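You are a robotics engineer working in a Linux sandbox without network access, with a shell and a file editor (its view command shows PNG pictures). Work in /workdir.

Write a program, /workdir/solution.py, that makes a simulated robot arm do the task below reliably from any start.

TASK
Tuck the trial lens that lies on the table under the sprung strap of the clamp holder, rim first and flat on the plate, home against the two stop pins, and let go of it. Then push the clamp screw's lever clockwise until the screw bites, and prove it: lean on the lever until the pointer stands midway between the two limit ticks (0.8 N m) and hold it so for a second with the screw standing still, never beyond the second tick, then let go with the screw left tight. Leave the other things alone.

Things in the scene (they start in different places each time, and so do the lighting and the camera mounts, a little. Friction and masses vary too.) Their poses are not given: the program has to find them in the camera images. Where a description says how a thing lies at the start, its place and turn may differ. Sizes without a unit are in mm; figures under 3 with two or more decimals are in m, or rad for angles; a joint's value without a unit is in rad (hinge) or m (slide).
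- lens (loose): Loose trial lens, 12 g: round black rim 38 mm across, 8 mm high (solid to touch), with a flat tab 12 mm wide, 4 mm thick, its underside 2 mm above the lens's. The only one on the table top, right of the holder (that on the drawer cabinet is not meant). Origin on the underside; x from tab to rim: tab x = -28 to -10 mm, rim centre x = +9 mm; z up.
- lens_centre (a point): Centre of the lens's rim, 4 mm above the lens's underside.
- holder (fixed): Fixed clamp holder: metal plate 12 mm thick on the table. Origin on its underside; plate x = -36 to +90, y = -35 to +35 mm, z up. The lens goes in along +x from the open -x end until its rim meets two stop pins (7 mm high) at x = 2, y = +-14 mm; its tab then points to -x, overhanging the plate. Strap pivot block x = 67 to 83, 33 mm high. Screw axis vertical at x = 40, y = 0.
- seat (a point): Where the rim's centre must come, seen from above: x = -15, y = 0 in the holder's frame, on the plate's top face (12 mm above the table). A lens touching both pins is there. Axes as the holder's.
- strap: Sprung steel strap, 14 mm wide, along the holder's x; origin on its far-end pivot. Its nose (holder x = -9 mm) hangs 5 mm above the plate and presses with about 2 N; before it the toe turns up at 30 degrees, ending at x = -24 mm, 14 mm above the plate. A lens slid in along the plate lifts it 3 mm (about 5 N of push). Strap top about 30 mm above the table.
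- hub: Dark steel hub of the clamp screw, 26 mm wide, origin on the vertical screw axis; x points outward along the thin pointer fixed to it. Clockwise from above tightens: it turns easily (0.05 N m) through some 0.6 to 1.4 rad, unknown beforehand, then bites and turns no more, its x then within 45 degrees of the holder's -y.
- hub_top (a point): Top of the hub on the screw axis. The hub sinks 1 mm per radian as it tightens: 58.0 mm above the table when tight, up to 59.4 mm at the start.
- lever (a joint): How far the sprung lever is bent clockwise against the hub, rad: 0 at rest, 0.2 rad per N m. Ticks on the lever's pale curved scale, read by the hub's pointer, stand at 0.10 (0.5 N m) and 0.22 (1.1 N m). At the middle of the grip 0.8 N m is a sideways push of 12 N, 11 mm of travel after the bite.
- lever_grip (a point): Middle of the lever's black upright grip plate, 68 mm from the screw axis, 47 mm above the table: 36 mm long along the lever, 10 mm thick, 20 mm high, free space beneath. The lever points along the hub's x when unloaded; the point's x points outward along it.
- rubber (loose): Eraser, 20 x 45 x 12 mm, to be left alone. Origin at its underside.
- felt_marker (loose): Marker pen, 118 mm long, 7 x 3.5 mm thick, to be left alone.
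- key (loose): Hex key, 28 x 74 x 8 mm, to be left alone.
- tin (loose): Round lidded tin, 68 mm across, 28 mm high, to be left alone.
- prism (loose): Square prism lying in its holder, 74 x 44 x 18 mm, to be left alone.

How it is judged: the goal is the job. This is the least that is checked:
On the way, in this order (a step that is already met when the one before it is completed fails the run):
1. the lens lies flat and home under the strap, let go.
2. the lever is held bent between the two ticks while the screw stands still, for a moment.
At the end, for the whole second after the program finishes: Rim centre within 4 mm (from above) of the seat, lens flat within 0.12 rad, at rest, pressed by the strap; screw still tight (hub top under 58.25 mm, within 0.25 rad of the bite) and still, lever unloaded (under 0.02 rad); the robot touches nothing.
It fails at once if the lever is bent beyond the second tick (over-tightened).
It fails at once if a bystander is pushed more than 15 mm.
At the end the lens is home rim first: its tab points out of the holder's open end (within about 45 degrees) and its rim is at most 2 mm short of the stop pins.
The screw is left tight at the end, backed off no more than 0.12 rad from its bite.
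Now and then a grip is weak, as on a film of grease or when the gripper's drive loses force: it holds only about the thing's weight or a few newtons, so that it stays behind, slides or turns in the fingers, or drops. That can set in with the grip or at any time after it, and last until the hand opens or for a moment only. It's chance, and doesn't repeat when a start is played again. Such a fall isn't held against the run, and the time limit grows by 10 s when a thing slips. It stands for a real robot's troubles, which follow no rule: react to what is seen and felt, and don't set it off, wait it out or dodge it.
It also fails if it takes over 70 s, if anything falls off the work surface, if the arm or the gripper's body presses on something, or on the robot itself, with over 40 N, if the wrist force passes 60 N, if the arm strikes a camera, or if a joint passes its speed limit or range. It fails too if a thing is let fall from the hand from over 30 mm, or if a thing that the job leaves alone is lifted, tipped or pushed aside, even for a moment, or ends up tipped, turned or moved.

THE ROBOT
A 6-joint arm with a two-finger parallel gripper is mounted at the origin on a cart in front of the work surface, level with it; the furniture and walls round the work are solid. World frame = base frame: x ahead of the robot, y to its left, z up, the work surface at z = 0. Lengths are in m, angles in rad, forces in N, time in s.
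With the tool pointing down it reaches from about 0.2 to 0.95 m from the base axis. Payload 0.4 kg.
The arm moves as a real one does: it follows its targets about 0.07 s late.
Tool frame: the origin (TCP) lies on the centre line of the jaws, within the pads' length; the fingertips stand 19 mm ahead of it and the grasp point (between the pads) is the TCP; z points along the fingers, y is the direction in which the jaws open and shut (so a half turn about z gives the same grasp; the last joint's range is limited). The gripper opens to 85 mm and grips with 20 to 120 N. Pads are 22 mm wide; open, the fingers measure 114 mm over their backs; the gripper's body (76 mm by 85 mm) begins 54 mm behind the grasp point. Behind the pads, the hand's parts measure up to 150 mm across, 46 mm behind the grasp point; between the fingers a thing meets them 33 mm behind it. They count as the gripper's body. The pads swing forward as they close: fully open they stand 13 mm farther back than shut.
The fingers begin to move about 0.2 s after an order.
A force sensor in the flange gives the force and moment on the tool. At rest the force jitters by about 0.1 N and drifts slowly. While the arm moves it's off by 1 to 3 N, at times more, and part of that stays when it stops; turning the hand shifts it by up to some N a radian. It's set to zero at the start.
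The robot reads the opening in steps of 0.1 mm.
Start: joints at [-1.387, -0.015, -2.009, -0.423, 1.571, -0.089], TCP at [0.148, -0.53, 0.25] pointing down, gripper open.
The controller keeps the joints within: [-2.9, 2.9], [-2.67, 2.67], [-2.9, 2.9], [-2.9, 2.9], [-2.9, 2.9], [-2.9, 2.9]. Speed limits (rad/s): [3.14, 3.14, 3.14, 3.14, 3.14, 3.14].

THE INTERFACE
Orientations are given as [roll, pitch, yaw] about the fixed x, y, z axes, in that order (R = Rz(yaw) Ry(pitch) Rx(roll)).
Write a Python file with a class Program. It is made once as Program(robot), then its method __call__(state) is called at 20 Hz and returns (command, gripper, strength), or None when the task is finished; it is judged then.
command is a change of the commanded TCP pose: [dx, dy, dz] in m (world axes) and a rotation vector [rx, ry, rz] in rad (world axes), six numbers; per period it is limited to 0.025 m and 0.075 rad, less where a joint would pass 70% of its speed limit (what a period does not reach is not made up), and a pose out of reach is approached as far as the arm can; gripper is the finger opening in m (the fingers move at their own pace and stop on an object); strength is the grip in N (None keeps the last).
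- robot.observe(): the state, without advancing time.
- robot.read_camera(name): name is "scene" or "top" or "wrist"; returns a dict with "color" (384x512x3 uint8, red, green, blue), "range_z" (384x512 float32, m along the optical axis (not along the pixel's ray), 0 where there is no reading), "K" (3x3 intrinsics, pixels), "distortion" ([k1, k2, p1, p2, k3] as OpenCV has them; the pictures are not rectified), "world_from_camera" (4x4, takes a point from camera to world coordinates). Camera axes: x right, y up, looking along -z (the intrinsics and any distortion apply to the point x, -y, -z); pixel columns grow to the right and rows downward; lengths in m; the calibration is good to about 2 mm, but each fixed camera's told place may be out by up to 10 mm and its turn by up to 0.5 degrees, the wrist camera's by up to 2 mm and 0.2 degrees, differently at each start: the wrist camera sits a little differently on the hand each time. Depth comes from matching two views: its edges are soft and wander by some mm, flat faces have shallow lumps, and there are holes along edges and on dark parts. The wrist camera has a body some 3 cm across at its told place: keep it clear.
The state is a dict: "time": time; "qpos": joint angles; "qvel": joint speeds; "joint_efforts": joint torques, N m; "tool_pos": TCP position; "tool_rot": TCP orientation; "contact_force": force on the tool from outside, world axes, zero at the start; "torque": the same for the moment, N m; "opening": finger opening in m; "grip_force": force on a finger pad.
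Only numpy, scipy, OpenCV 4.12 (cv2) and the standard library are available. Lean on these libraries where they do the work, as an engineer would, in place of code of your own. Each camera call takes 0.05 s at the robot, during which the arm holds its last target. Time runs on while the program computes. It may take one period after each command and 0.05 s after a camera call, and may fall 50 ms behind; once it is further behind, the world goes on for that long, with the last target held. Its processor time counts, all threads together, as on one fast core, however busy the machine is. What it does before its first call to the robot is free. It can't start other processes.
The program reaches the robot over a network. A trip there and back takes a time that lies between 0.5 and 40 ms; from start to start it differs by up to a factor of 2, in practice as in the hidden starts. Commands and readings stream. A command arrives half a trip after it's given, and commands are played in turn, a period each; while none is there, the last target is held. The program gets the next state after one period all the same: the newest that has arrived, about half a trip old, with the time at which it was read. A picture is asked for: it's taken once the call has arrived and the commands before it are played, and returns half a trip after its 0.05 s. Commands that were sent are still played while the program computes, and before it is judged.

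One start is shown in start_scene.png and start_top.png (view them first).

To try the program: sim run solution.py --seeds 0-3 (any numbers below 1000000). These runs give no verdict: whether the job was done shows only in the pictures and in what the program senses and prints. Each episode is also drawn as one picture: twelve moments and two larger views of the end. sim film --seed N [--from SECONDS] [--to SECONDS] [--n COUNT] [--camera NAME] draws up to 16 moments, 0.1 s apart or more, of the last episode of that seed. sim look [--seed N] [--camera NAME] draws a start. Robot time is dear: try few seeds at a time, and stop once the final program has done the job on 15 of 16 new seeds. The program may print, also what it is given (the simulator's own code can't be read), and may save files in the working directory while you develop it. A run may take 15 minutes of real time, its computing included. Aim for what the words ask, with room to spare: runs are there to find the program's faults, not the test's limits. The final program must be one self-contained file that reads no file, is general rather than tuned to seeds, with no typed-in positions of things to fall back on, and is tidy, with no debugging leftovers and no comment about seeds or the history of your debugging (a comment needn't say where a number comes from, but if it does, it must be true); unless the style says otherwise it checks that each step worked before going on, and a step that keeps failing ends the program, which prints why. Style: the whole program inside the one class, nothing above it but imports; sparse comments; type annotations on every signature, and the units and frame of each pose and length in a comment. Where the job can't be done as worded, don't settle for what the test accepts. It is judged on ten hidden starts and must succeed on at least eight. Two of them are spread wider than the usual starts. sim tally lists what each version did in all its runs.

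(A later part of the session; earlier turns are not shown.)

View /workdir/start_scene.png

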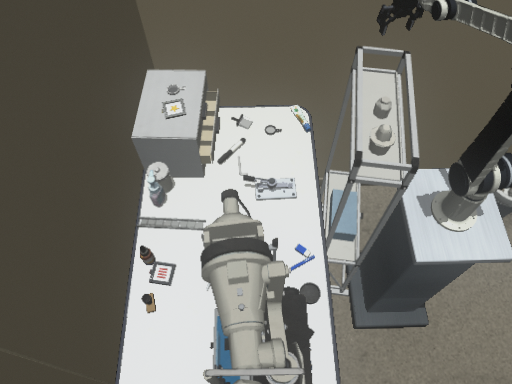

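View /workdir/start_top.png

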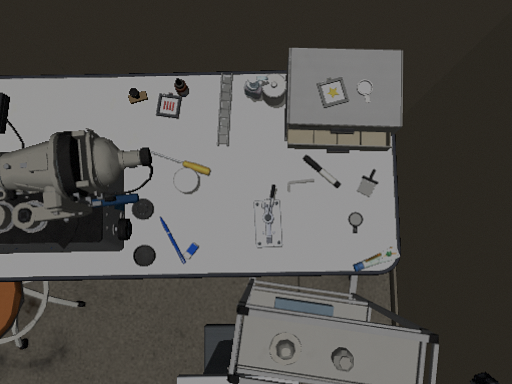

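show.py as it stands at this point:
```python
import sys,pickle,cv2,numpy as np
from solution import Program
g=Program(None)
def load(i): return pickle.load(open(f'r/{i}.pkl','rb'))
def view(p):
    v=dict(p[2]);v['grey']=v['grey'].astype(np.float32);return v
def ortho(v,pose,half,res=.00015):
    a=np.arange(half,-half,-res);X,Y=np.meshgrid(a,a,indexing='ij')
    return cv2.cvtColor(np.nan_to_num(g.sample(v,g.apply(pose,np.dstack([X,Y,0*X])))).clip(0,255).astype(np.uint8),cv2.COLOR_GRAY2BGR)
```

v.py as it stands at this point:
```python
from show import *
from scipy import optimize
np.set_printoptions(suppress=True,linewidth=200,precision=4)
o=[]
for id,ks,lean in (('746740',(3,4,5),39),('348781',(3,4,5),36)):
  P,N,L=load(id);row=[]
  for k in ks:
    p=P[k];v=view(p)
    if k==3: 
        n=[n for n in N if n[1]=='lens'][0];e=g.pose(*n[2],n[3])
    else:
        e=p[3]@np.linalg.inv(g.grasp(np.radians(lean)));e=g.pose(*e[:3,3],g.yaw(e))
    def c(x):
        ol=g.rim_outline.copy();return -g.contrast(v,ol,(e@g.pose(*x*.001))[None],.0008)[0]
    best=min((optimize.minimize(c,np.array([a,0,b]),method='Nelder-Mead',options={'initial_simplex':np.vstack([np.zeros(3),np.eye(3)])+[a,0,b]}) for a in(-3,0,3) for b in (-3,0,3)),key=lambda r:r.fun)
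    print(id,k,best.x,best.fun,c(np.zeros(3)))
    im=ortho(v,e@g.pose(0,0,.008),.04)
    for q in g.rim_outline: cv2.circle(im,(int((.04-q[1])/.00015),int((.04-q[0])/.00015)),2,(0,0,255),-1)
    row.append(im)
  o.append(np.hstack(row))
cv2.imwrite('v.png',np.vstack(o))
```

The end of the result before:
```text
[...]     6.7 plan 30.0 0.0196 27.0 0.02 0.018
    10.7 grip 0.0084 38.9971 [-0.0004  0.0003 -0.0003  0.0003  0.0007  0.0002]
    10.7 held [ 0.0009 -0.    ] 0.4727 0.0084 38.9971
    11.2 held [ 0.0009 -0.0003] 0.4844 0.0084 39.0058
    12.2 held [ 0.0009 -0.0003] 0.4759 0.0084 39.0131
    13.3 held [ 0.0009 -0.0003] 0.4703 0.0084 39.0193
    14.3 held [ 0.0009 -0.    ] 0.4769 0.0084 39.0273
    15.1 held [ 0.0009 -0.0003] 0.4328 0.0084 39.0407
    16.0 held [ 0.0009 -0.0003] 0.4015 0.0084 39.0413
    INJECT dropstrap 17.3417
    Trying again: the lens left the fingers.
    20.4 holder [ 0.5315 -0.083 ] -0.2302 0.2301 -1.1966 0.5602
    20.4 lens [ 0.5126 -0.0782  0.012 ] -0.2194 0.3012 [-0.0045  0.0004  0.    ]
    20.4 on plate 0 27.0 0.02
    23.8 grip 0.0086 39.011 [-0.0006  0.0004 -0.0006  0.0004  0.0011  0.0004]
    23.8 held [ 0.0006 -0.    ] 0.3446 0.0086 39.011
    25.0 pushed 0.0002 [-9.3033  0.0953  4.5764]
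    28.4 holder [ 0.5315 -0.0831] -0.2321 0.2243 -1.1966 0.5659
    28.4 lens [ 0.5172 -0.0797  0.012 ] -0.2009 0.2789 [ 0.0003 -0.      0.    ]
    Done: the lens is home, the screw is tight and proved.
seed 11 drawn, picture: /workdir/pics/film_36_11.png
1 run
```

```bash
cd /workdir; cat > v.py <<'E'
from show import *
import glob
np.set_printoptions(suppress=True,linewidth=200,precision=4)
ims=[]
for f in sorted(glob.glob('r/*.pkl')):
    P,N,L=pickle.load(open(f,'rb'));H=[n for n in N if n[1]=='holder'];out=[]
    g.note=lambda *w:out.append(w)
    h=g.pose(*H[0][2],0,H[0][3]);g.holder=h;v=view(P[2])
    g.find_lens(v,g.seat()[:3,3],.04);g.find_lens(v,(h@g.pose(.1,.08))[:3,3],.06)
    s=f'{f} no-lens {out[0][3]:.2f} {out[1][3]:.2f}'
    if len(H)>1:
        p=min(P,key=lambda p:abs(p[0]-H[-1][0]));v=view(p);g.find_holder(v,h,.004,.02);g.find_lens(v,g.seat()[:3,3],.04)
        s+=f' holder {out[-2][3]:.2f} home {out[-1][3]:.2f} {out[-1][4]}'
        im=ortho(v,g.holder@g.pose(.02,0,.013),.08,.0004)
        for q in np.vstack([g.holder_outline[:40,:2],g.rim_outline[:,:2]+[-.015,0]]): cv2.circle(im,(int((.08-q[1])/.0004),int((.1-q[0])/.0004)),0,(0,0,255),-1)
        ims.append(im[:400,50:350])
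    print(s)
ims+=[ims[0]*0]*12
cv2.imwrite('v.png',np.vstack([np.hstack(ims[i:i+5]) for i in (0,5)]))
E
python3 v.py
```

View /workdir/v.png

```bash
cd /workdir; cat solution.py
```

```text
r/083230.pkl no-lens 0.04 0.07 holder 0.22 home 0.22 [0.0005 0.0001 0.    ]
r/197669.pkl no-lens 0.04 0.03 holder 0.23 home 0.28 [ 0.0003 -0.0001  0.    ]
r/219486.pkl no-lens 0.05 0.03 holder 0.27 home 0.32 [-0.0001  0.0001  0.    ]
r/270139.pkl no-lens 0.03 0.10 holder 0.26 home 0.27 [0.0007 0.0003 0.    ]
r/348781.pkl no-lens 0.04 0.09 holder 0.26 home 0.29 [-0.      0.0001  0.    ]
r/691125.pkl no-lens 0.07 0.06 holder 0.25 home 0.30 [-0.0002  0.0001  0.    ]
r/746740.pkl no-lens 0.04 0.07
r/754978.pkl no-lens 0.04 0.08
r/758449.pkl no-lens 0.04 0.04 holder 0.18 home 0.19 [-0.0004  0.0002  0.    ]
r/824754.pkl no-lens 0.07 0.10 holder 0.27 home 0.30 [ 0.0002 -0.      0.    ]
r/906418.pkl no-lens 0.04 0.04 holder 0.19 home 0.23 [-0.0001  0.0001  0.    ]
r/958081.pkl no-lens 0.04 0.04 holder 0.23 home 0.29 [0.0007 0.0001 0.    ]
```

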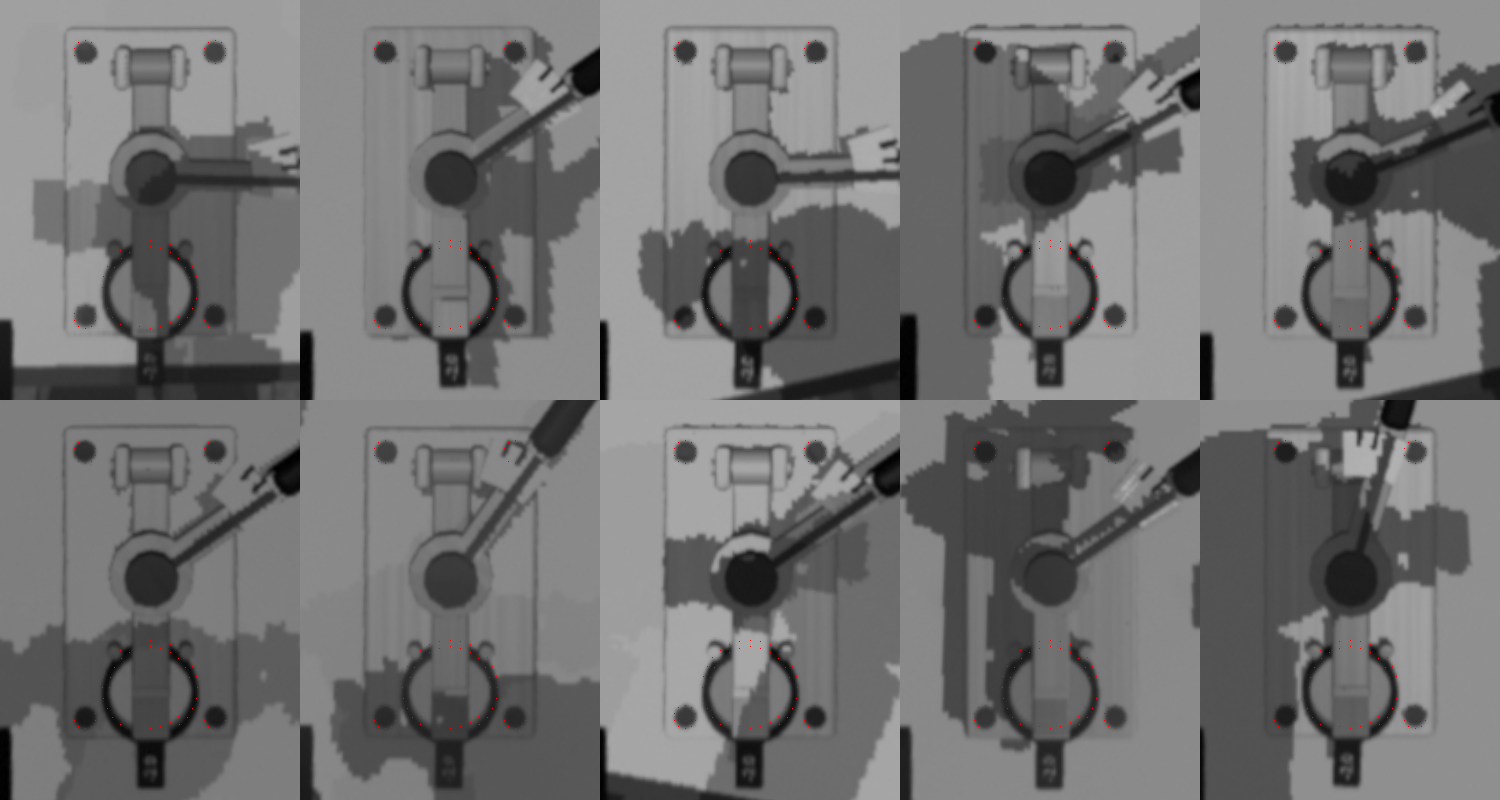

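```text
from collections.abc import Callable, Generator, Iterator
from typing import Any

import cv2
import numpy as np
from numpy.typing import NDArray
from scipy import ndimage, optimize
from scipy.spatial.distance import cdist
from scipy.spatial.transform import Rotation


class Program:
    """Tucks the trial lens under the clamp's strap, then tightens and proves the screw.

    Lengths are in m, angles in rad, forces in N, moments in N m. A pose is a 4x4 matrix,
    in the world frame unless noted. The lens frame used here has its origin under the rim's
    centre, on the underside, with x from tab to rim.
    """

    View = dict[str, NDArray]
    Steps = Generator[NDArray, None, Any]

    PERIOD = 0.05  # s
    ATTEMPTS = 5
    LAST_START = 57.0  # s, after which there is no time for another go at the lever

    PLATE_TOP = 0.012  # m, world z
    SEAT_X = -0.015  # m, holder frame
    HUB_X = 0.040  # m, holder frame
    GRIP_RADIUS = 0.068  # m from the screw axis
    PROOF_BEND = 0.16  # rad: the pointer midway between the ticks
    OUTER_TICK = 0.22  # rad
    LEVER_STIFFNESS = 5.0  # N m / rad
    LEAD = 0.2  # rad by which the fingers stand off the lever

    TIP_CORNER = np.array([0.011, 0.0, 0.0184])  # m, tool frame: lowest corner of a leaning pad
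    SENSOR = np.array([0.0, 0.0, -0.163])  # m, tool frame: the point that moments refer to
    JAW_GAP = 0.026  # m, opening round the tab
    STRENGTH = 40.0  # N

    LOOK_HEIGHT = 0.15  # m, world z of the TCP for pictures and for travel over the table
    CELL = 0.005  # m, pitch of the height map
    MARGIN = 0.004  # m, least modelled clearance to move with
    AMPLE = 0.020  # m, clearance beyond which more is of no use

    class Failure(Exception):
        """The job cannot go on."""

    class Slip(Exception):
        """The lens is no longer held as it was gripped."""

    def __init__(self, robot: Any) -> None:
        self.robot = robot
        self.state: dict[str, Any] = {}
        self.opening = 0.085  # m, as ordered
        self.aim = np.eye(4)  # TCP pose that the commands so far should give
        self.holder = np.eye(4)
        self.lever = 0.0  # rad about the screw axis, from world x
        self.camera = np.eye(4)  # tool frame: the wrist camera, z along its view
        self.cells = np.zeros((0, 3))  # m, world: tops of the columns seen from above
        self.furniture = np.zeros((0, 3))  # m, world: those cells that stand in the way
        self.bare = np.zeros((0, 2))  # m, world x, y: places with room to set the lens down
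        self.grip = np.eye(4)  # lens frame: the tool, for the present grip
        self.seen_offset = np.zeros(2)  # m, camera x and y: the held lens from where it should be
        self.job = self.run()

        rim = np.vstack([self.circle(0, 0, 0.019, 0, 0.008, 28)[3:-2],
                         self.circle(0, 0, -0.0162, 0.0063, 0.008, 24)])
        self.rim_outline = rim
        self.lens_outline = np.vstack([rim, self.bar(-0.037, -0.021, 0.0054, 0.002, 0.006)[:-3]])
        screws = [self.circle(x, y, 0.0045, 0.012, 0.013, 10) for x in (-0.0268, 0.0792) for y in (-0.026, 0.026)]
        self.holder_outline = np.vstack([*screws, self.circle(self.HUB_X, 0, 0.009, 0.052, 0.059, 10)])
        self.grip_outline = self.bar(0.053, 0.086, 0.005, 0.040, 0.055)
        self.pointer_outline = self.bar(0.016, 0.042, 0.0015, 0.056, 0.058)[3:-3]
        self.tick_outline = self.bar(0.042, 0.050, 0.0007, 0.055, 0.055)[3:-3]

    def __call__(self, state: dict[str, Any]) -> tuple[NDArray, float, float] | None:
        self.state = state
        try:
            command = next(self.job, None)
        except self.Failure as failure:
            print(f"Stopped: {failure}")
            return None
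        return None if command is None else (command, self.opening, self.STRENGTH)

    # ---- The job ----

    def run(self) -> Steps:
        self.aim = self.tool()
        top = self.picture("top")
        self.camera = np.linalg.inv(self.aim) @ self.picture("wrist")["pose"]
        self.map_heights(top)
        rough_holder, rough_lens = self.find_from_top(top)

        yield from self.fly_in(self.holder_viewpoint(rough_holder))
        self.find_holder(self.picture("wrist"), rough_holder, 0.03, 0.25)
        shift = self.holder[:3, 3] - rough_holder[:3, 3]
        self.map_room(top, rough_lens, shift)

        yield from self.seat_lens(rough_lens[:3, 3] + shift)
        yield from self.tighten()
        print("Done: the lens is home, the screw is tight and proved.")

    def seat_lens(self, near: NDArray) -> Steps:
        """near: m, world, roughly where the lens lies."""
        for _ in range(self.ATTEMPTS):
            lens = yield from self.look_for_lens(near)
            if self.is_home(lens):
                return
            lean, route, final = self.plan_lens(lens)
            self.grip = self.grasp(lean)
            try:
                yield from self.pick(lens)
                if final:
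                    yield from self.carry(route)
                    yield from self.push_home()
                else:
                    yield from self.carry(route[:-1], watched=self.lies_flat(lens))
                    yield from self.set_down(route[-1])
            except self.Slip as slip:
                print(f"Trying again: {slip}.")
                yield from self.rescue()
            near = self.held()[:3, 3]
            yield from self.let_go()
        if not self.is_home((yield from self.look_for_lens(near))):
            raise self.Failure("the lens would not go home.")

    def tighten(self) -> Steps:
        for _ in range(4):
            bite = yield from self.work_lever()
            yield from self.move(self.holder_viewpoint(self.holder), 0.25, settle=True)
            view = self.picture("wrist")
            self.find_holder(view, self.holder, 0.004, 0.02)
            if bite is not None and abs(self.wrap(self.lever - bite)) < 0.1:
                if not self.is_home(self.find_lens(view, self.seat()[:3, 3], 0.01), 0.002):
                    raise self.Failure("the lens moved while the screw was tightened.")
                return
            if self.state["time"] > self.LAST_START:
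                break
            print("The screw is not proved tight yet: going to the lever again.")
        raise self.Failure("the screw could not be proved tight.")

    # ---- Geometry ----

    @staticmethod
    def pose(x: Any = 0.0, y: Any = 0.0, z: Any = 0.0, yaw: Any = 0.0) -> NDArray:
        """Level pose at x, y, z (m); arrays give a stack of poses."""
        x, y, z, yaw = np.broadcast_arrays(x, y, z, yaw)
        pose = np.tile(np.eye(4), (*x.shape, 1, 1))
        pose[..., 0, 0] = pose[..., 1, 1] = np.cos(yaw)
        pose[..., 1, 0], pose[..., 0, 1] = np.sin(yaw), -np.sin(yaw)
        pose[..., :3, 3] = np.stack([x, y, z], -1)
        return pose

    @staticmethod
    def yaw(pose: NDArray) -> float:
        return float(np.arctan2(pose[1, 0], pose[0, 0]))

    @staticmethod
    def wrap(angle: Any) -> Any:
        return (angle + np.pi) % (2 * np.pi) - np.pi

    @staticmethod
    def apply(pose: NDArray, points: NDArray) -> NDArray:
        return points @ pose[:3, :3].T + pose[:3, 3]

    @staticmethod
    def pointing_down(lean: float = 0.0) -> NDArray:
        """Tool pose at the origin, the hand leaning over towards +x."""
        pose = np.eye(4)
        pose[:3, :3] = Rotation.from_euler("xyz", [np.pi, lean, 0]).as_matrix()
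        return pose

    def tool(self) -> NDArray:
        pose = self.pose(*self.state["tool_pos"])
        pose[:3, :3] = Rotation.from_euler("xyz", self.state["tool_rot"]).as_matrix()
        return pose

    def seat(self, back: float = 0.0, side: float = 0.0, up: float = 0.0) -> NDArray:
        """Lens pose at the seat, moved along the holder's -x, y and z (m)."""
        return self.holder @ self.pose(self.SEAT_X - back, side, self.PLATE_TOP + up)

    def hub(self) -> NDArray:
        """m, world: the screw axis at table level."""
        return self.apply(self.holder, np.array([self.HUB_X, 0, 0]))

    def grasp(self, lean: float) -> NDArray:
        """Tool pose in the lens frame: pads on the tab, just clear of the rim and the table."""
        pose = self.pointing_down(lean)
        corner = np.array([-0.0215 - 0.007 * np.tan(lean), 0, 0.0008])
        pose[:3, 3] = corner - pose[:3, :3] @ self.TIP_CORNER
        return pose

    def held(self) -> NDArray:
        """Pose of a lens that sits in the hand as it should."""
        return self.aim @ np.linalg.inv(self.grip)

    def dipped(self, lens: NDArray, dip: float) -> NDArray:
        """The lens pose with the tab raised by turning `dip` (rad) about the rim's front edge."""
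        turn = self.pose(0.019)
        turn[:3, :3] = Rotation.from_euler("y", dip).as_matrix()
        return lens @ turn @ self.pose(-0.019)

    def viewpoint(self, under: NDArray) -> NDArray:
        """Tool pose that puts the wrist camera above the level pose `under`."""
        pose = self.pose(under[0, 3], under[1, 3], self.LOOK_HEIGHT, self.yaw(under)) @ self.pointing_down()
        pose[:2, 3] -= pose[:2, :3] @ self.camera[:3, 3]
        return pose

    def holder_viewpoint(self, holder: NDArray) -> NDArray:
        return self.viewpoint(holder @ self.pose(0.095))

    # ---- Seeing ----

    @staticmethod
    def circle(x: float, y: float, radius: float, low: float, high: float, count: int) -> NDArray:
        """Outline of a dark upright cylinder (m, its owner's frame); a negative radius is a hole.

        An outline's rows are x, y, the normal from dark to light, and the wall's low and high z.
        """
        angle = np.linspace(-np.pi, np.pi, count, endpoint=False)
        normal = np.c_[np.cos(angle), np.sin(angle)]
        return np.c_[[x, y] + radius * normal, normal, np.tile([low, high], (count, 1))]

    @staticmethod
    def bar(start: float, end: float, half: float, low: float, high: float) -> NDArray:
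        """Outline of a dark bar along x (m, its owner's frame): start, sides, end."""
        sides = [(x, s * half, 0, s) for x in np.linspace(start + 0.002, end - 0.002, 8) for s in (-1, 1)]
        ends = [[(x, y, s, 0) for y in (-half / 2, 0, half / 2)] for x, s in ((start, -1), (end, 1))]
        return np.array([(*row, low, high) for row in ends[0] + sides + ends[1]])

    def picture(self, name: str) -> View:
        shot = self.robot.read_camera(name)
        matrix, depth = shot["K"], shot["range_z"]
        maps = cv2.initUndistortRectifyMap(matrix, np.asarray(shot["distortion"]), None, matrix,
                                           depth.shape[::-1], cv2.CV_32FC1)
        grey = cv2.cvtColor(shot["color"], cv2.COLOR_RGB2GRAY).astype(np.float32)
        return {"grey": cv2.remap(grey, *maps, cv2.INTER_CUBIC, borderMode=cv2.BORDER_REPLICATE),
                "depth": cv2.remap(depth, *maps, cv2.INTER_NEAREST),
                "K": matrix, "pose": shot["world_from_camera"] @ np.diag([1.0, -1, -1, 1])}

    @staticmethod
    def sample(view: View, points: NDArray) -> NDArray:
        """Brightness at world points (m), NaN outside the picture."""
        rays = (points.reshape(-1, 3) - view["pose"][:3, 3]) @ (view["pose"][:3, :3] @ view["K"].T)
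        pixels = (rays[:, 1::-1] / rays[:, 2:]).T
        return ndimage.map_coordinates(view["grey"], pixels, order=1, cval=np.nan).reshape(points.shape[:-1])

    def contrast(self, view: View, outline: NDArray, poses: NDArray, gap: float) -> NDArray:
        """Mean dark-to-light step across the outline, sampled `gap` (m) either side, for each pose."""
        turn, origin = poses[:, :3, :3], poses[:, None, :3, 3]
        edge, normal = outline[:, :2], outline[:, 2:4]
        eye = (view["pose"][:3, 3] - origin) @ turn
        # A wall that faces the camera ends at its foot, any other at its top.
        height = np.where(np.sum(normal * (eye[..., :2] - edge), -1) > 0, outline[:, 4], outline[:, 5])
        points = np.dstack([np.broadcast_to(edge, (*height.shape, 2)), height])
        across = np.c_[normal, np.zeros(len(normal))]
        dark, light = (self.sample(view, (points + side * across) @ turn.transpose(0, 2, 1) + origin)
                       for side in (-min(gap, 0.0015), gap))
        return np.nan_to_num((light - dark) / (light + dark + 30)).clip(-0.2, 0.6).mean(1)

    def search(self, view: View, outline: NDArray, poses: NDArray, gap: float) -> tuple[NDArray, float]:
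        poses = poses.reshape(-1, 4, 4)
        scores = np.concatenate([self.contrast(view, outline, part, gap)
                                 for part in np.array_split(poses, len(poses) // 2000 + 1)])
        return poses[scores.argmax()], float(scores.max())

    def around(self, centre: NDArray, reach: float, step: float, yaws: Any) -> NDArray:
        """Level poses on a square grid (m) about the world point `centre`."""
        offsets = np.arange(-reach, reach + step / 2, step)
        x, y, yaw = np.meshgrid(centre[0] + offsets, centre[1] + offsets, yaws)
        return self.pose(x, y, centre[2], yaw)

    def refine(self, view: View, outline: NDArray, pose: NDArray) -> tuple[NDArray, float]:
        def moved(change: NDArray) -> NDArray:
            return pose @ self.pose(change[0] * 0.001, change[1] * 0.001, 0, change[2] * 0.03)

        def cost(change: NDArray, gap: float) -> float:
            return -self.contrast(view, outline, moved(change)[None], gap)[0]

        for gap in (0.0016, 0.0008):
            fit = optimize.minimize(cost, np.zeros(3), (gap,), method="Nelder-Mead", options={
                "initial_simplex": np.vstack([np.zeros(3), np.eye(3)]), "xatol": 0.03, "fatol": 1e-3})
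            pose = moved(fit.x)
        return pose, float(-fit.fun)

    def map_heights(self, top: View) -> None:
        """Levels the top camera by the table, then keeps the highest point in each cell."""
        depth = cv2.medianBlur(top["depth"], 3)
        rows, columns = np.nonzero(depth)
        local = np.c_[columns, rows, np.ones(len(rows))] @ np.linalg.inv(top["K"]).T * depth[rows, columns, None]
        for band in (0.03, 0.008, 0.005):
            points = self.apply(top["pose"], local)
            table = points[(abs(points[:, 2]) < band) & (points[:, 0] > 0.2)]
            middle = table.mean(0)
            normal = np.linalg.eigh(np.cov(table.T))[1][:, 0]
            level = self.pose(middle[0], middle[1])
            level[:3, :3] = Rotation.align_vectors([0, 0, 1], normal * np.sign(normal[2]))[0].as_matrix()
            top["pose"] = level @ self.pose(*-middle) @ top["pose"]
        points = self.apply(top["pose"], local)
        spheres = self.robot_spheres(self.aim)
        points = points[(points[:, 2] > -0.02) & (points[:, 0] > 0.2) & (abs(points[:, 1]) < 0.7)]
        points = points[cdist(points, spheres[:, :3]).min(1) > 0.09]
        points = points[np.argsort(-points[:, 2])]
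        cell, first = np.unique(np.round(points[:, :2] / self.CELL), axis=0, return_index=True)
< truncated lines 306-541 >
...eside[0] < -0.06 or beside[1] < -0.08) and self.clearance([place @ grip]) > 0.015:
                yield place

    def finger_pose(self, angle: float, hand: NDArray) -> NDArray:
        """Tool pose, turned like `hand`, with the shut fingertips against a lever that stands at `angle`."""
        lever = self.pose(*self.hub(), angle)
        behind = lever[:3, 1] @ hand[:3, :3]
        half_thickness = abs(behind[:2]) @ [0.011, 0.0075]
        tips = self.apply(lever, np.array([self.GRIP_RADIUS, 0.005 + half_thickness, 0.047]))
        return self.pose(*tips) @ hand @ self.pose(z=-0.012)

    def plan_lever(self) -> tuple[NDArray, float]:
        """A hand orientation to push with, camera towards the scale, and the last angle it may go to."""
        last = max(self.lever - 1.45, self.yaw(self.holder) - 0.75 * np.pi) - 0.3
        sweep = np.linspace(self.lever + self.LEAD, last, 10)
        hub = self.hub()
        outward = self.pose(yaw=np.arctan2(hub[1] - 0.04, hub[0]))
        best, most = np.eye(4), 0
        for spin in (1.3, 1.8, 2.3, 0.6):
            for lean in (0.35, 0.5, 0.2, 0.05, -0.1, -0.25):
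                hand = outward @ self.pointing_down(lean) @ self.pose(yaw=-spin)
                free = 0
                while free < len(sweep) and self.clearance([self.finger_pose(sweep[free], hand)], False) > 0.01:
                    free += 1
                if free > most:
                    best, most = hand, free
                    self.note("lever plan", spin, lean, free)
                if most == len(sweep):
                    return best, last
        if most < 3:
            raise self.Failure("there is no room for the arm to turn the lever.")
        return best, sweep[most - 1]

    # ---- Moving ----

    @staticmethod
    def difference(start: NDArray, goal: NDArray) -> NDArray:
        """Shift (m) and rotation vector from one pose to another, in world axes."""
        turn = Rotation.from_matrix(goal[:3, :3] @ start[:3, :3].T)
        return np.r_[goal[:3, 3] - start[:3, 3], turn.as_rotvec()]

    def step(self, goal: NDArray) -> Steps:
        command, self.aim = self.difference(self.aim, goal), goal
        yield command

    def wait(self, periods: int) -> Steps:
        for _ in range(periods):
            yield np.zeros(6)

    def wrench(self) -> NDArray:
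        """Force (N) and moment (N m) on the tool, in world axes."""
        return np.r_[self.state["contact_force"], self.state["torque"]]

    def mean_wrench(self, periods: int) -> Steps:
        """Rests, and returns the mean wrench."""
        readings = []
        for _ in range(periods):
            yield from self.wait(1)
            readings.append(self.wrench())
        return np.mean(readings, 0)

    def move(self, goal: NDArray, speed: float, settle: bool = False,
             watch: Callable[[], bool] | None = None) -> Steps:
        """Straight move at a mean `speed` (m/s); returns False if `watch` cut it short."""
        start, change = self.aim, self.difference(self.aim, goal)
        length, angle = np.linalg.norm(change[:3]), np.linalg.norm(change[3:])
        duration = max(length / speed, angle / 0.7, 2.2 * np.sqrt(length), self.PERIOD)
        phase = np.linspace(0, 1, int(np.ceil(duration / self.PERIOD)) + 1)[1:]
        for share in phase**3 * (10 - 15 * phase + 6 * phase**2):
            pose = self.pose(*start[:3, 3] + share * change[:3])
            pose[:3, :3] = Rotation.from_rotvec(share * change[3:]).as_matrix() @ start[:3, :3]
            yield from self.step(pose)
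            if watch is not None and watch():
                return False
        if settle:
            yield from self.wait(5)
            error = self.difference(self.tool(), goal)
            if np.linalg.norm(error[:3]) > 0.01:
                raise self.Failure("the arm does not reach its target.")
            yield 0.6 * error
            yield from self.wait(3)
        return True

    def feel_move(self, goal: NDArray, speed: float, limit: float, settle: bool = False) -> Steps:
        """A move that stops, and returns False, when the force changes by `limit` (N)."""
        rest = self.state["contact_force"]
        return (yield from self.move(
            goal, speed, settle, lambda: np.linalg.norm(self.state["contact_force"] - rest) > limit))

    def raised(self, pose: NDArray, height: float) -> NDArray:
        """The pose moved up or down to world z = `height` (m)."""
        return self.pose(z=height - pose[2, 3]) @ pose

    def fly_in(self, goal: NDArray) -> Steps:
        """Rises clear of what lies between the start and `goal`, and crosses over it."""
        track = np.linspace(self.aim[:2, 3], goal[:2, 3], 20)
        under = self.cells[cdist(self.cells[:, :2], track).min(1) < 0.1, 2]
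        height = max(under.max(initial=0), self.aim[2, 3]) + 0.09
        first = self.raised(self.aim, height)
        first[:2, 3] += 0.04 * (track[-1] - track[0])
        yield from self.move(first, 0.2)
        yield from self.move(self.raised(goal, height), 0.25)
        yield from self.move(goal, 0.2, settle=True)

    def fingers(self, opening: float) -> Steps:
        """Orders an opening (m) and waits until the fingers stand still."""
        self.opening = opening
        yield from self.wait(6)
        for _ in range(30):
            before = self.state["opening"]
            yield from self.wait(2)
            if abs(self.state["opening"] - before) < 0.00025:
                return

    # ---- The lens ----

    def on_tab(self) -> bool:
        """The fingertips flex under the grip, so the opening reads less than the tab's width."""
        return 0.005 < self.state["opening"] < 0.014

    def grip_is_firm(self) -> bool:
        return self.on_tab() and self.state["grip_force"] > self.STRENGTH / 4

    def pick(self, lens: NDArray) -> Steps:
        goal = lens @ self.grip
        self.opening = self.JAW_GAP
        yield from self.move(self.raised(goal, 0.125), 0.25)
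        yield from self.move(self.pose(z=0.014) @ goal, 0.15, settle=True)
        if not (yield from self.feel_move(goal, 0.025, 8.0, settle=True)):
            raise self.Slip("the fingers met something on the way to the tab")
        yield from self.fingers(0.0)
        self.note("grip", self.state["opening"], self.state["grip_force"], self.difference(goal, self.tool()))
        if not self.grip_is_firm():
            raise self.Slip("the fingers have no firm grip on the tab")

    def check_held(self, tolerance: float = 0.0015) -> None:
        """Looks at the held lens; it may have shifted by `tolerance` (m) since the last look."""
        view = self.picture("wrist")
        expected = view["pose"] @ np.linalg.inv(self.grip @ self.camera)
        offsets = self.around(np.zeros(3), 0.006, 0.0003, 0).reshape(-1, 4, 4)[:, :3, 3]
        poses = self.pose(*(offsets @ view["pose"][:3, :3].T).T) @ expected
        scores = self.contrast(view, self.rim_outline, poses, 0.001)
        before, self.seen_offset = self.seen_offset, offsets[scores.argmax(), :2]
        self.note("held", self.seen_offset, scores.max(), self.state["opening"], self.state["grip_force"])
        if scores.max() < 0.15 or np.linalg.norm(self.seen_offset - before) > tolerance:
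            raise self.Slip("the lens has shifted in the fingers")

    def carry_to(self, lens: NDArray, speed: float, settle: bool = False) -> Steps:
        rest = self.state["contact_force"]

        def upset() -> bool:
            return not self.grip_is_firm() or np.linalg.norm(self.state["contact_force"] - rest) > 10

        for _ in range(3):
            if (yield from self.move(lens @ self.grip, speed, settle, upset)):
                return
            yield from self.wait(3)
            if upset():
                break
            self.check_held()
        raise self.Slip("the grip gave way or the lens met something")

    def carry(self, route: list[NDArray], watched: bool = True) -> Steps:
        """Takes the gripped lens along the route; if `watched`, checks at each stop how it sits."""
        if watched:
            self.check_held(np.inf)
        for lens in route:
            yield from self.carry_to(lens, 0.1)
            if watched:
                yield from self.wait(2)
                self.check_held()

    def push_home(self) -> Steps:
        """Slides the lens along the plate until the pins stop it."""
        seat = self.seat()
        axes = seat[:3, :3]
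        # The camera's sideways error shows on the held lens just as it does on the holder.
        side = -(self.grip @ self.camera)[1, :2] @ self.seen_offset
        if self.held()[2, 3] > self.PLATE_TOP + 0.0005:
            yield from self.carry_to(self.seat(0.032, side, 0.005), 0.05)
            yield from self.carry_to(self.seat(0.025, side, 0.0004), 0.03, settle=True)
            self.check_held()
        rest = yield from self.mean_wrench(3)
        for _ in range(120):
            force = (self.wrench() - rest)[:3] @ axes  # holder axes
            short = (seat - self.tool() @ np.linalg.inv(self.grip))[:3, 3] @ axes[:, 0]
            self.note("push", short, force, self.state["opening"], self.state["grip_force"])
            if not self.on_tab():
                raise self.Slip("the lens left the fingers")
            if -force[0] > (9 if short < 0.004 else 18) or np.linalg.norm(force) > 25 or short < -0.0045:
                break
            advance = 0.0008 if short > 0.005 else 0.0003
            give = 0.00004 * (force - force.clip(-1.5, 1.5))
            yield from self.step(self.pose(*axes @ [advance, give[1], give[2]]) @ self.aim)
        self.note("pushed", short, force)
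        yield from self.wait(2)
        for _ in range(15):
            if (rest - self.wrench())[:3] @ axes[:, 0] < 6:
                break
            yield from self.step(self.pose(*-0.0002 * axes[:, 0]) @ self.aim)

    def set_down(self, lens: NDArray) -> Steps:
        yield from self.feel_move(self.pose(z=0.0005) @ lens @ self.grip, 0.03, 8.0)

    def rescue(self) -> Steps:
        """Lays a badly held lens on bare table, where it falls flat, ready for a new grip."""
        yield from self.wait(4)
        lens = self.held()
        if not self.on_tab() or lens[2, 3] < 0.001 or self.plate_distance(lens) < -0.001:
            return
        place = next(self.bare_places(lens, self.grip), None)
        if place is None:
            return
        for stop in self.route(lens, [place]):
            if not (yield from self.move(stop @ self.grip, 0.08, watch=lambda: not self.on_tab())):
                return
        yield from self.set_down(place)

    def let_go(self) -> Steps:
        yield from self.fingers(self.JAW_GAP)
        yield from self.move(self.pose(z=0.012) @ self.aim, 0.05)
        yield from self.move(self.raised(self.aim, 0.11), 0.2)
        self.opening = 0.085

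    # ---- The lever ----

    def felt_bend(self, load: NDArray) -> float:
        """The lever's bend (rad) that a wrench on the tool, less its zero, stands for."""
        arm = self.apply(self.tool(), self.SENSOR) - self.hub()
        return float((load[3:] + np.cross(arm, load[:3]))[2]) / self.LEVER_STIFFNESS

    def swing(self, angle: float, goal: float, hand: NDArray, rate: float, rest: NDArray | None = None,
              limit: float = np.inf) -> Steps:
        """Moves the fingers round the screw at `rate` (rad/s); returns the angle they got to.

        Stops early if the bend felt, against the zero `rest`, passes `limit` (rad).
        """
        for angle in np.linspace(angle, goal, int(abs(goal - angle) / (rate * self.PERIOD)) + 2)[1:]:
            yield from self.step(self.finger_pose(angle, hand))
            if rest is not None:
                self.note("turn", angle, 5 * self.felt_bend(self.wrench() - rest), self.wrench() - rest, self.state["tool_pos"])
            if rest is not None and self.felt_bend(self.wrench() - rest) > limit:
                break
        return angle

    def work_lever(self) -> Steps:
        """Turns and proves the screw; returns the lever's angle at the bite, or None without proof."""
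        hand, last = self.plan_lever()
        angle, bite = self.lever + self.LEAD, None
        start = self.finger_pose(angle, hand)
        self.opening = 0.0
        yield from self.move(self.raised(start, 0.11), 0.25)
        yield from self.wait(3)
        if (yield from self.feel_move(start, 0.08, 8.0)):
            for _ in range(4):
                yield from self.wait(4)
                rest = yield from self.mean_wrench(4)
                _, zero = self.read_scale(angle - self.LEAD / 2, 0.0)
                free = angle
                angle = yield from self.swing(angle, last, hand, 0.3, rest, 0.085)
                if angle <= last:
                    break
                # The sensor's zero holds over a short push only: after a long one, back off and renew it.
                if free - angle < 2 * self.LEAD:
                    angle, bite = yield from self.prove(angle, hand, rest, zero)
                    break
                angle = yield from self.swing(angle, angle + 1.2 * self.LEAD, hand, 0.5)
            yield from self.swing(angle, min(angle + 0.35, self.lever + self.LEAD), hand, 0.5)
            yield from self.wait(2)
        yield from self.move(self.raised(self.aim, 0.11), 0.15)
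        self.opening = 0.085
        return bite

    def prove(self, angle: float, hand: NDArray, rest: NDArray, zero: float) -> Steps:
        """Bends the lever to the proof mark and holds it; returns the fingers' and the bite's angles.

        `rest` and `zero` are the wrench and the scale's reading (rad) with the lever unloaded. The
        scale counts where it shows and the force roughly agrees. Without proof the bite is None.
        """
        held_since, still_at = None, np.nan
        for _ in range(12):
            yield from self.wait(3)
            felt = self.felt_bend((yield from self.mean_wrench(3)) - rest)
            hub_angle = angle + 1.35 * felt  # the arm and the fingers give a little too
            pointer, reading = self.read_scale(hub_angle, felt + np.nan_to_num(zero))
            error = self.PROOF_BEND - (reading - zero if abs(reading - zero - felt) < 0.04 else felt)
            self.note("bend", angle, felt, reading - zero, pointer)
            if abs(error) > (0.007 if held_since is None else 0.02):
                held_since = None
                goal = angle - np.clip(1.4 * error, -0.09, 0.09)
                angle = yield from self.swing(angle, goal, hand, 0.15, rest, 0.205 if error > 0 else np.inf)
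            elif held_since is None or abs(pointer - still_at) > 0.02:
                held_since, still_at = self.state["time"], pointer
            elif self.state["time"] - held_since > 1.1:
                return angle, hub_angle if np.isnan(pointer) else pointer
        return angle, None

    def note(self, *what: Any) -> None:
        print(what[0], *[np.round(w, 4) for w in what[1:]])
```

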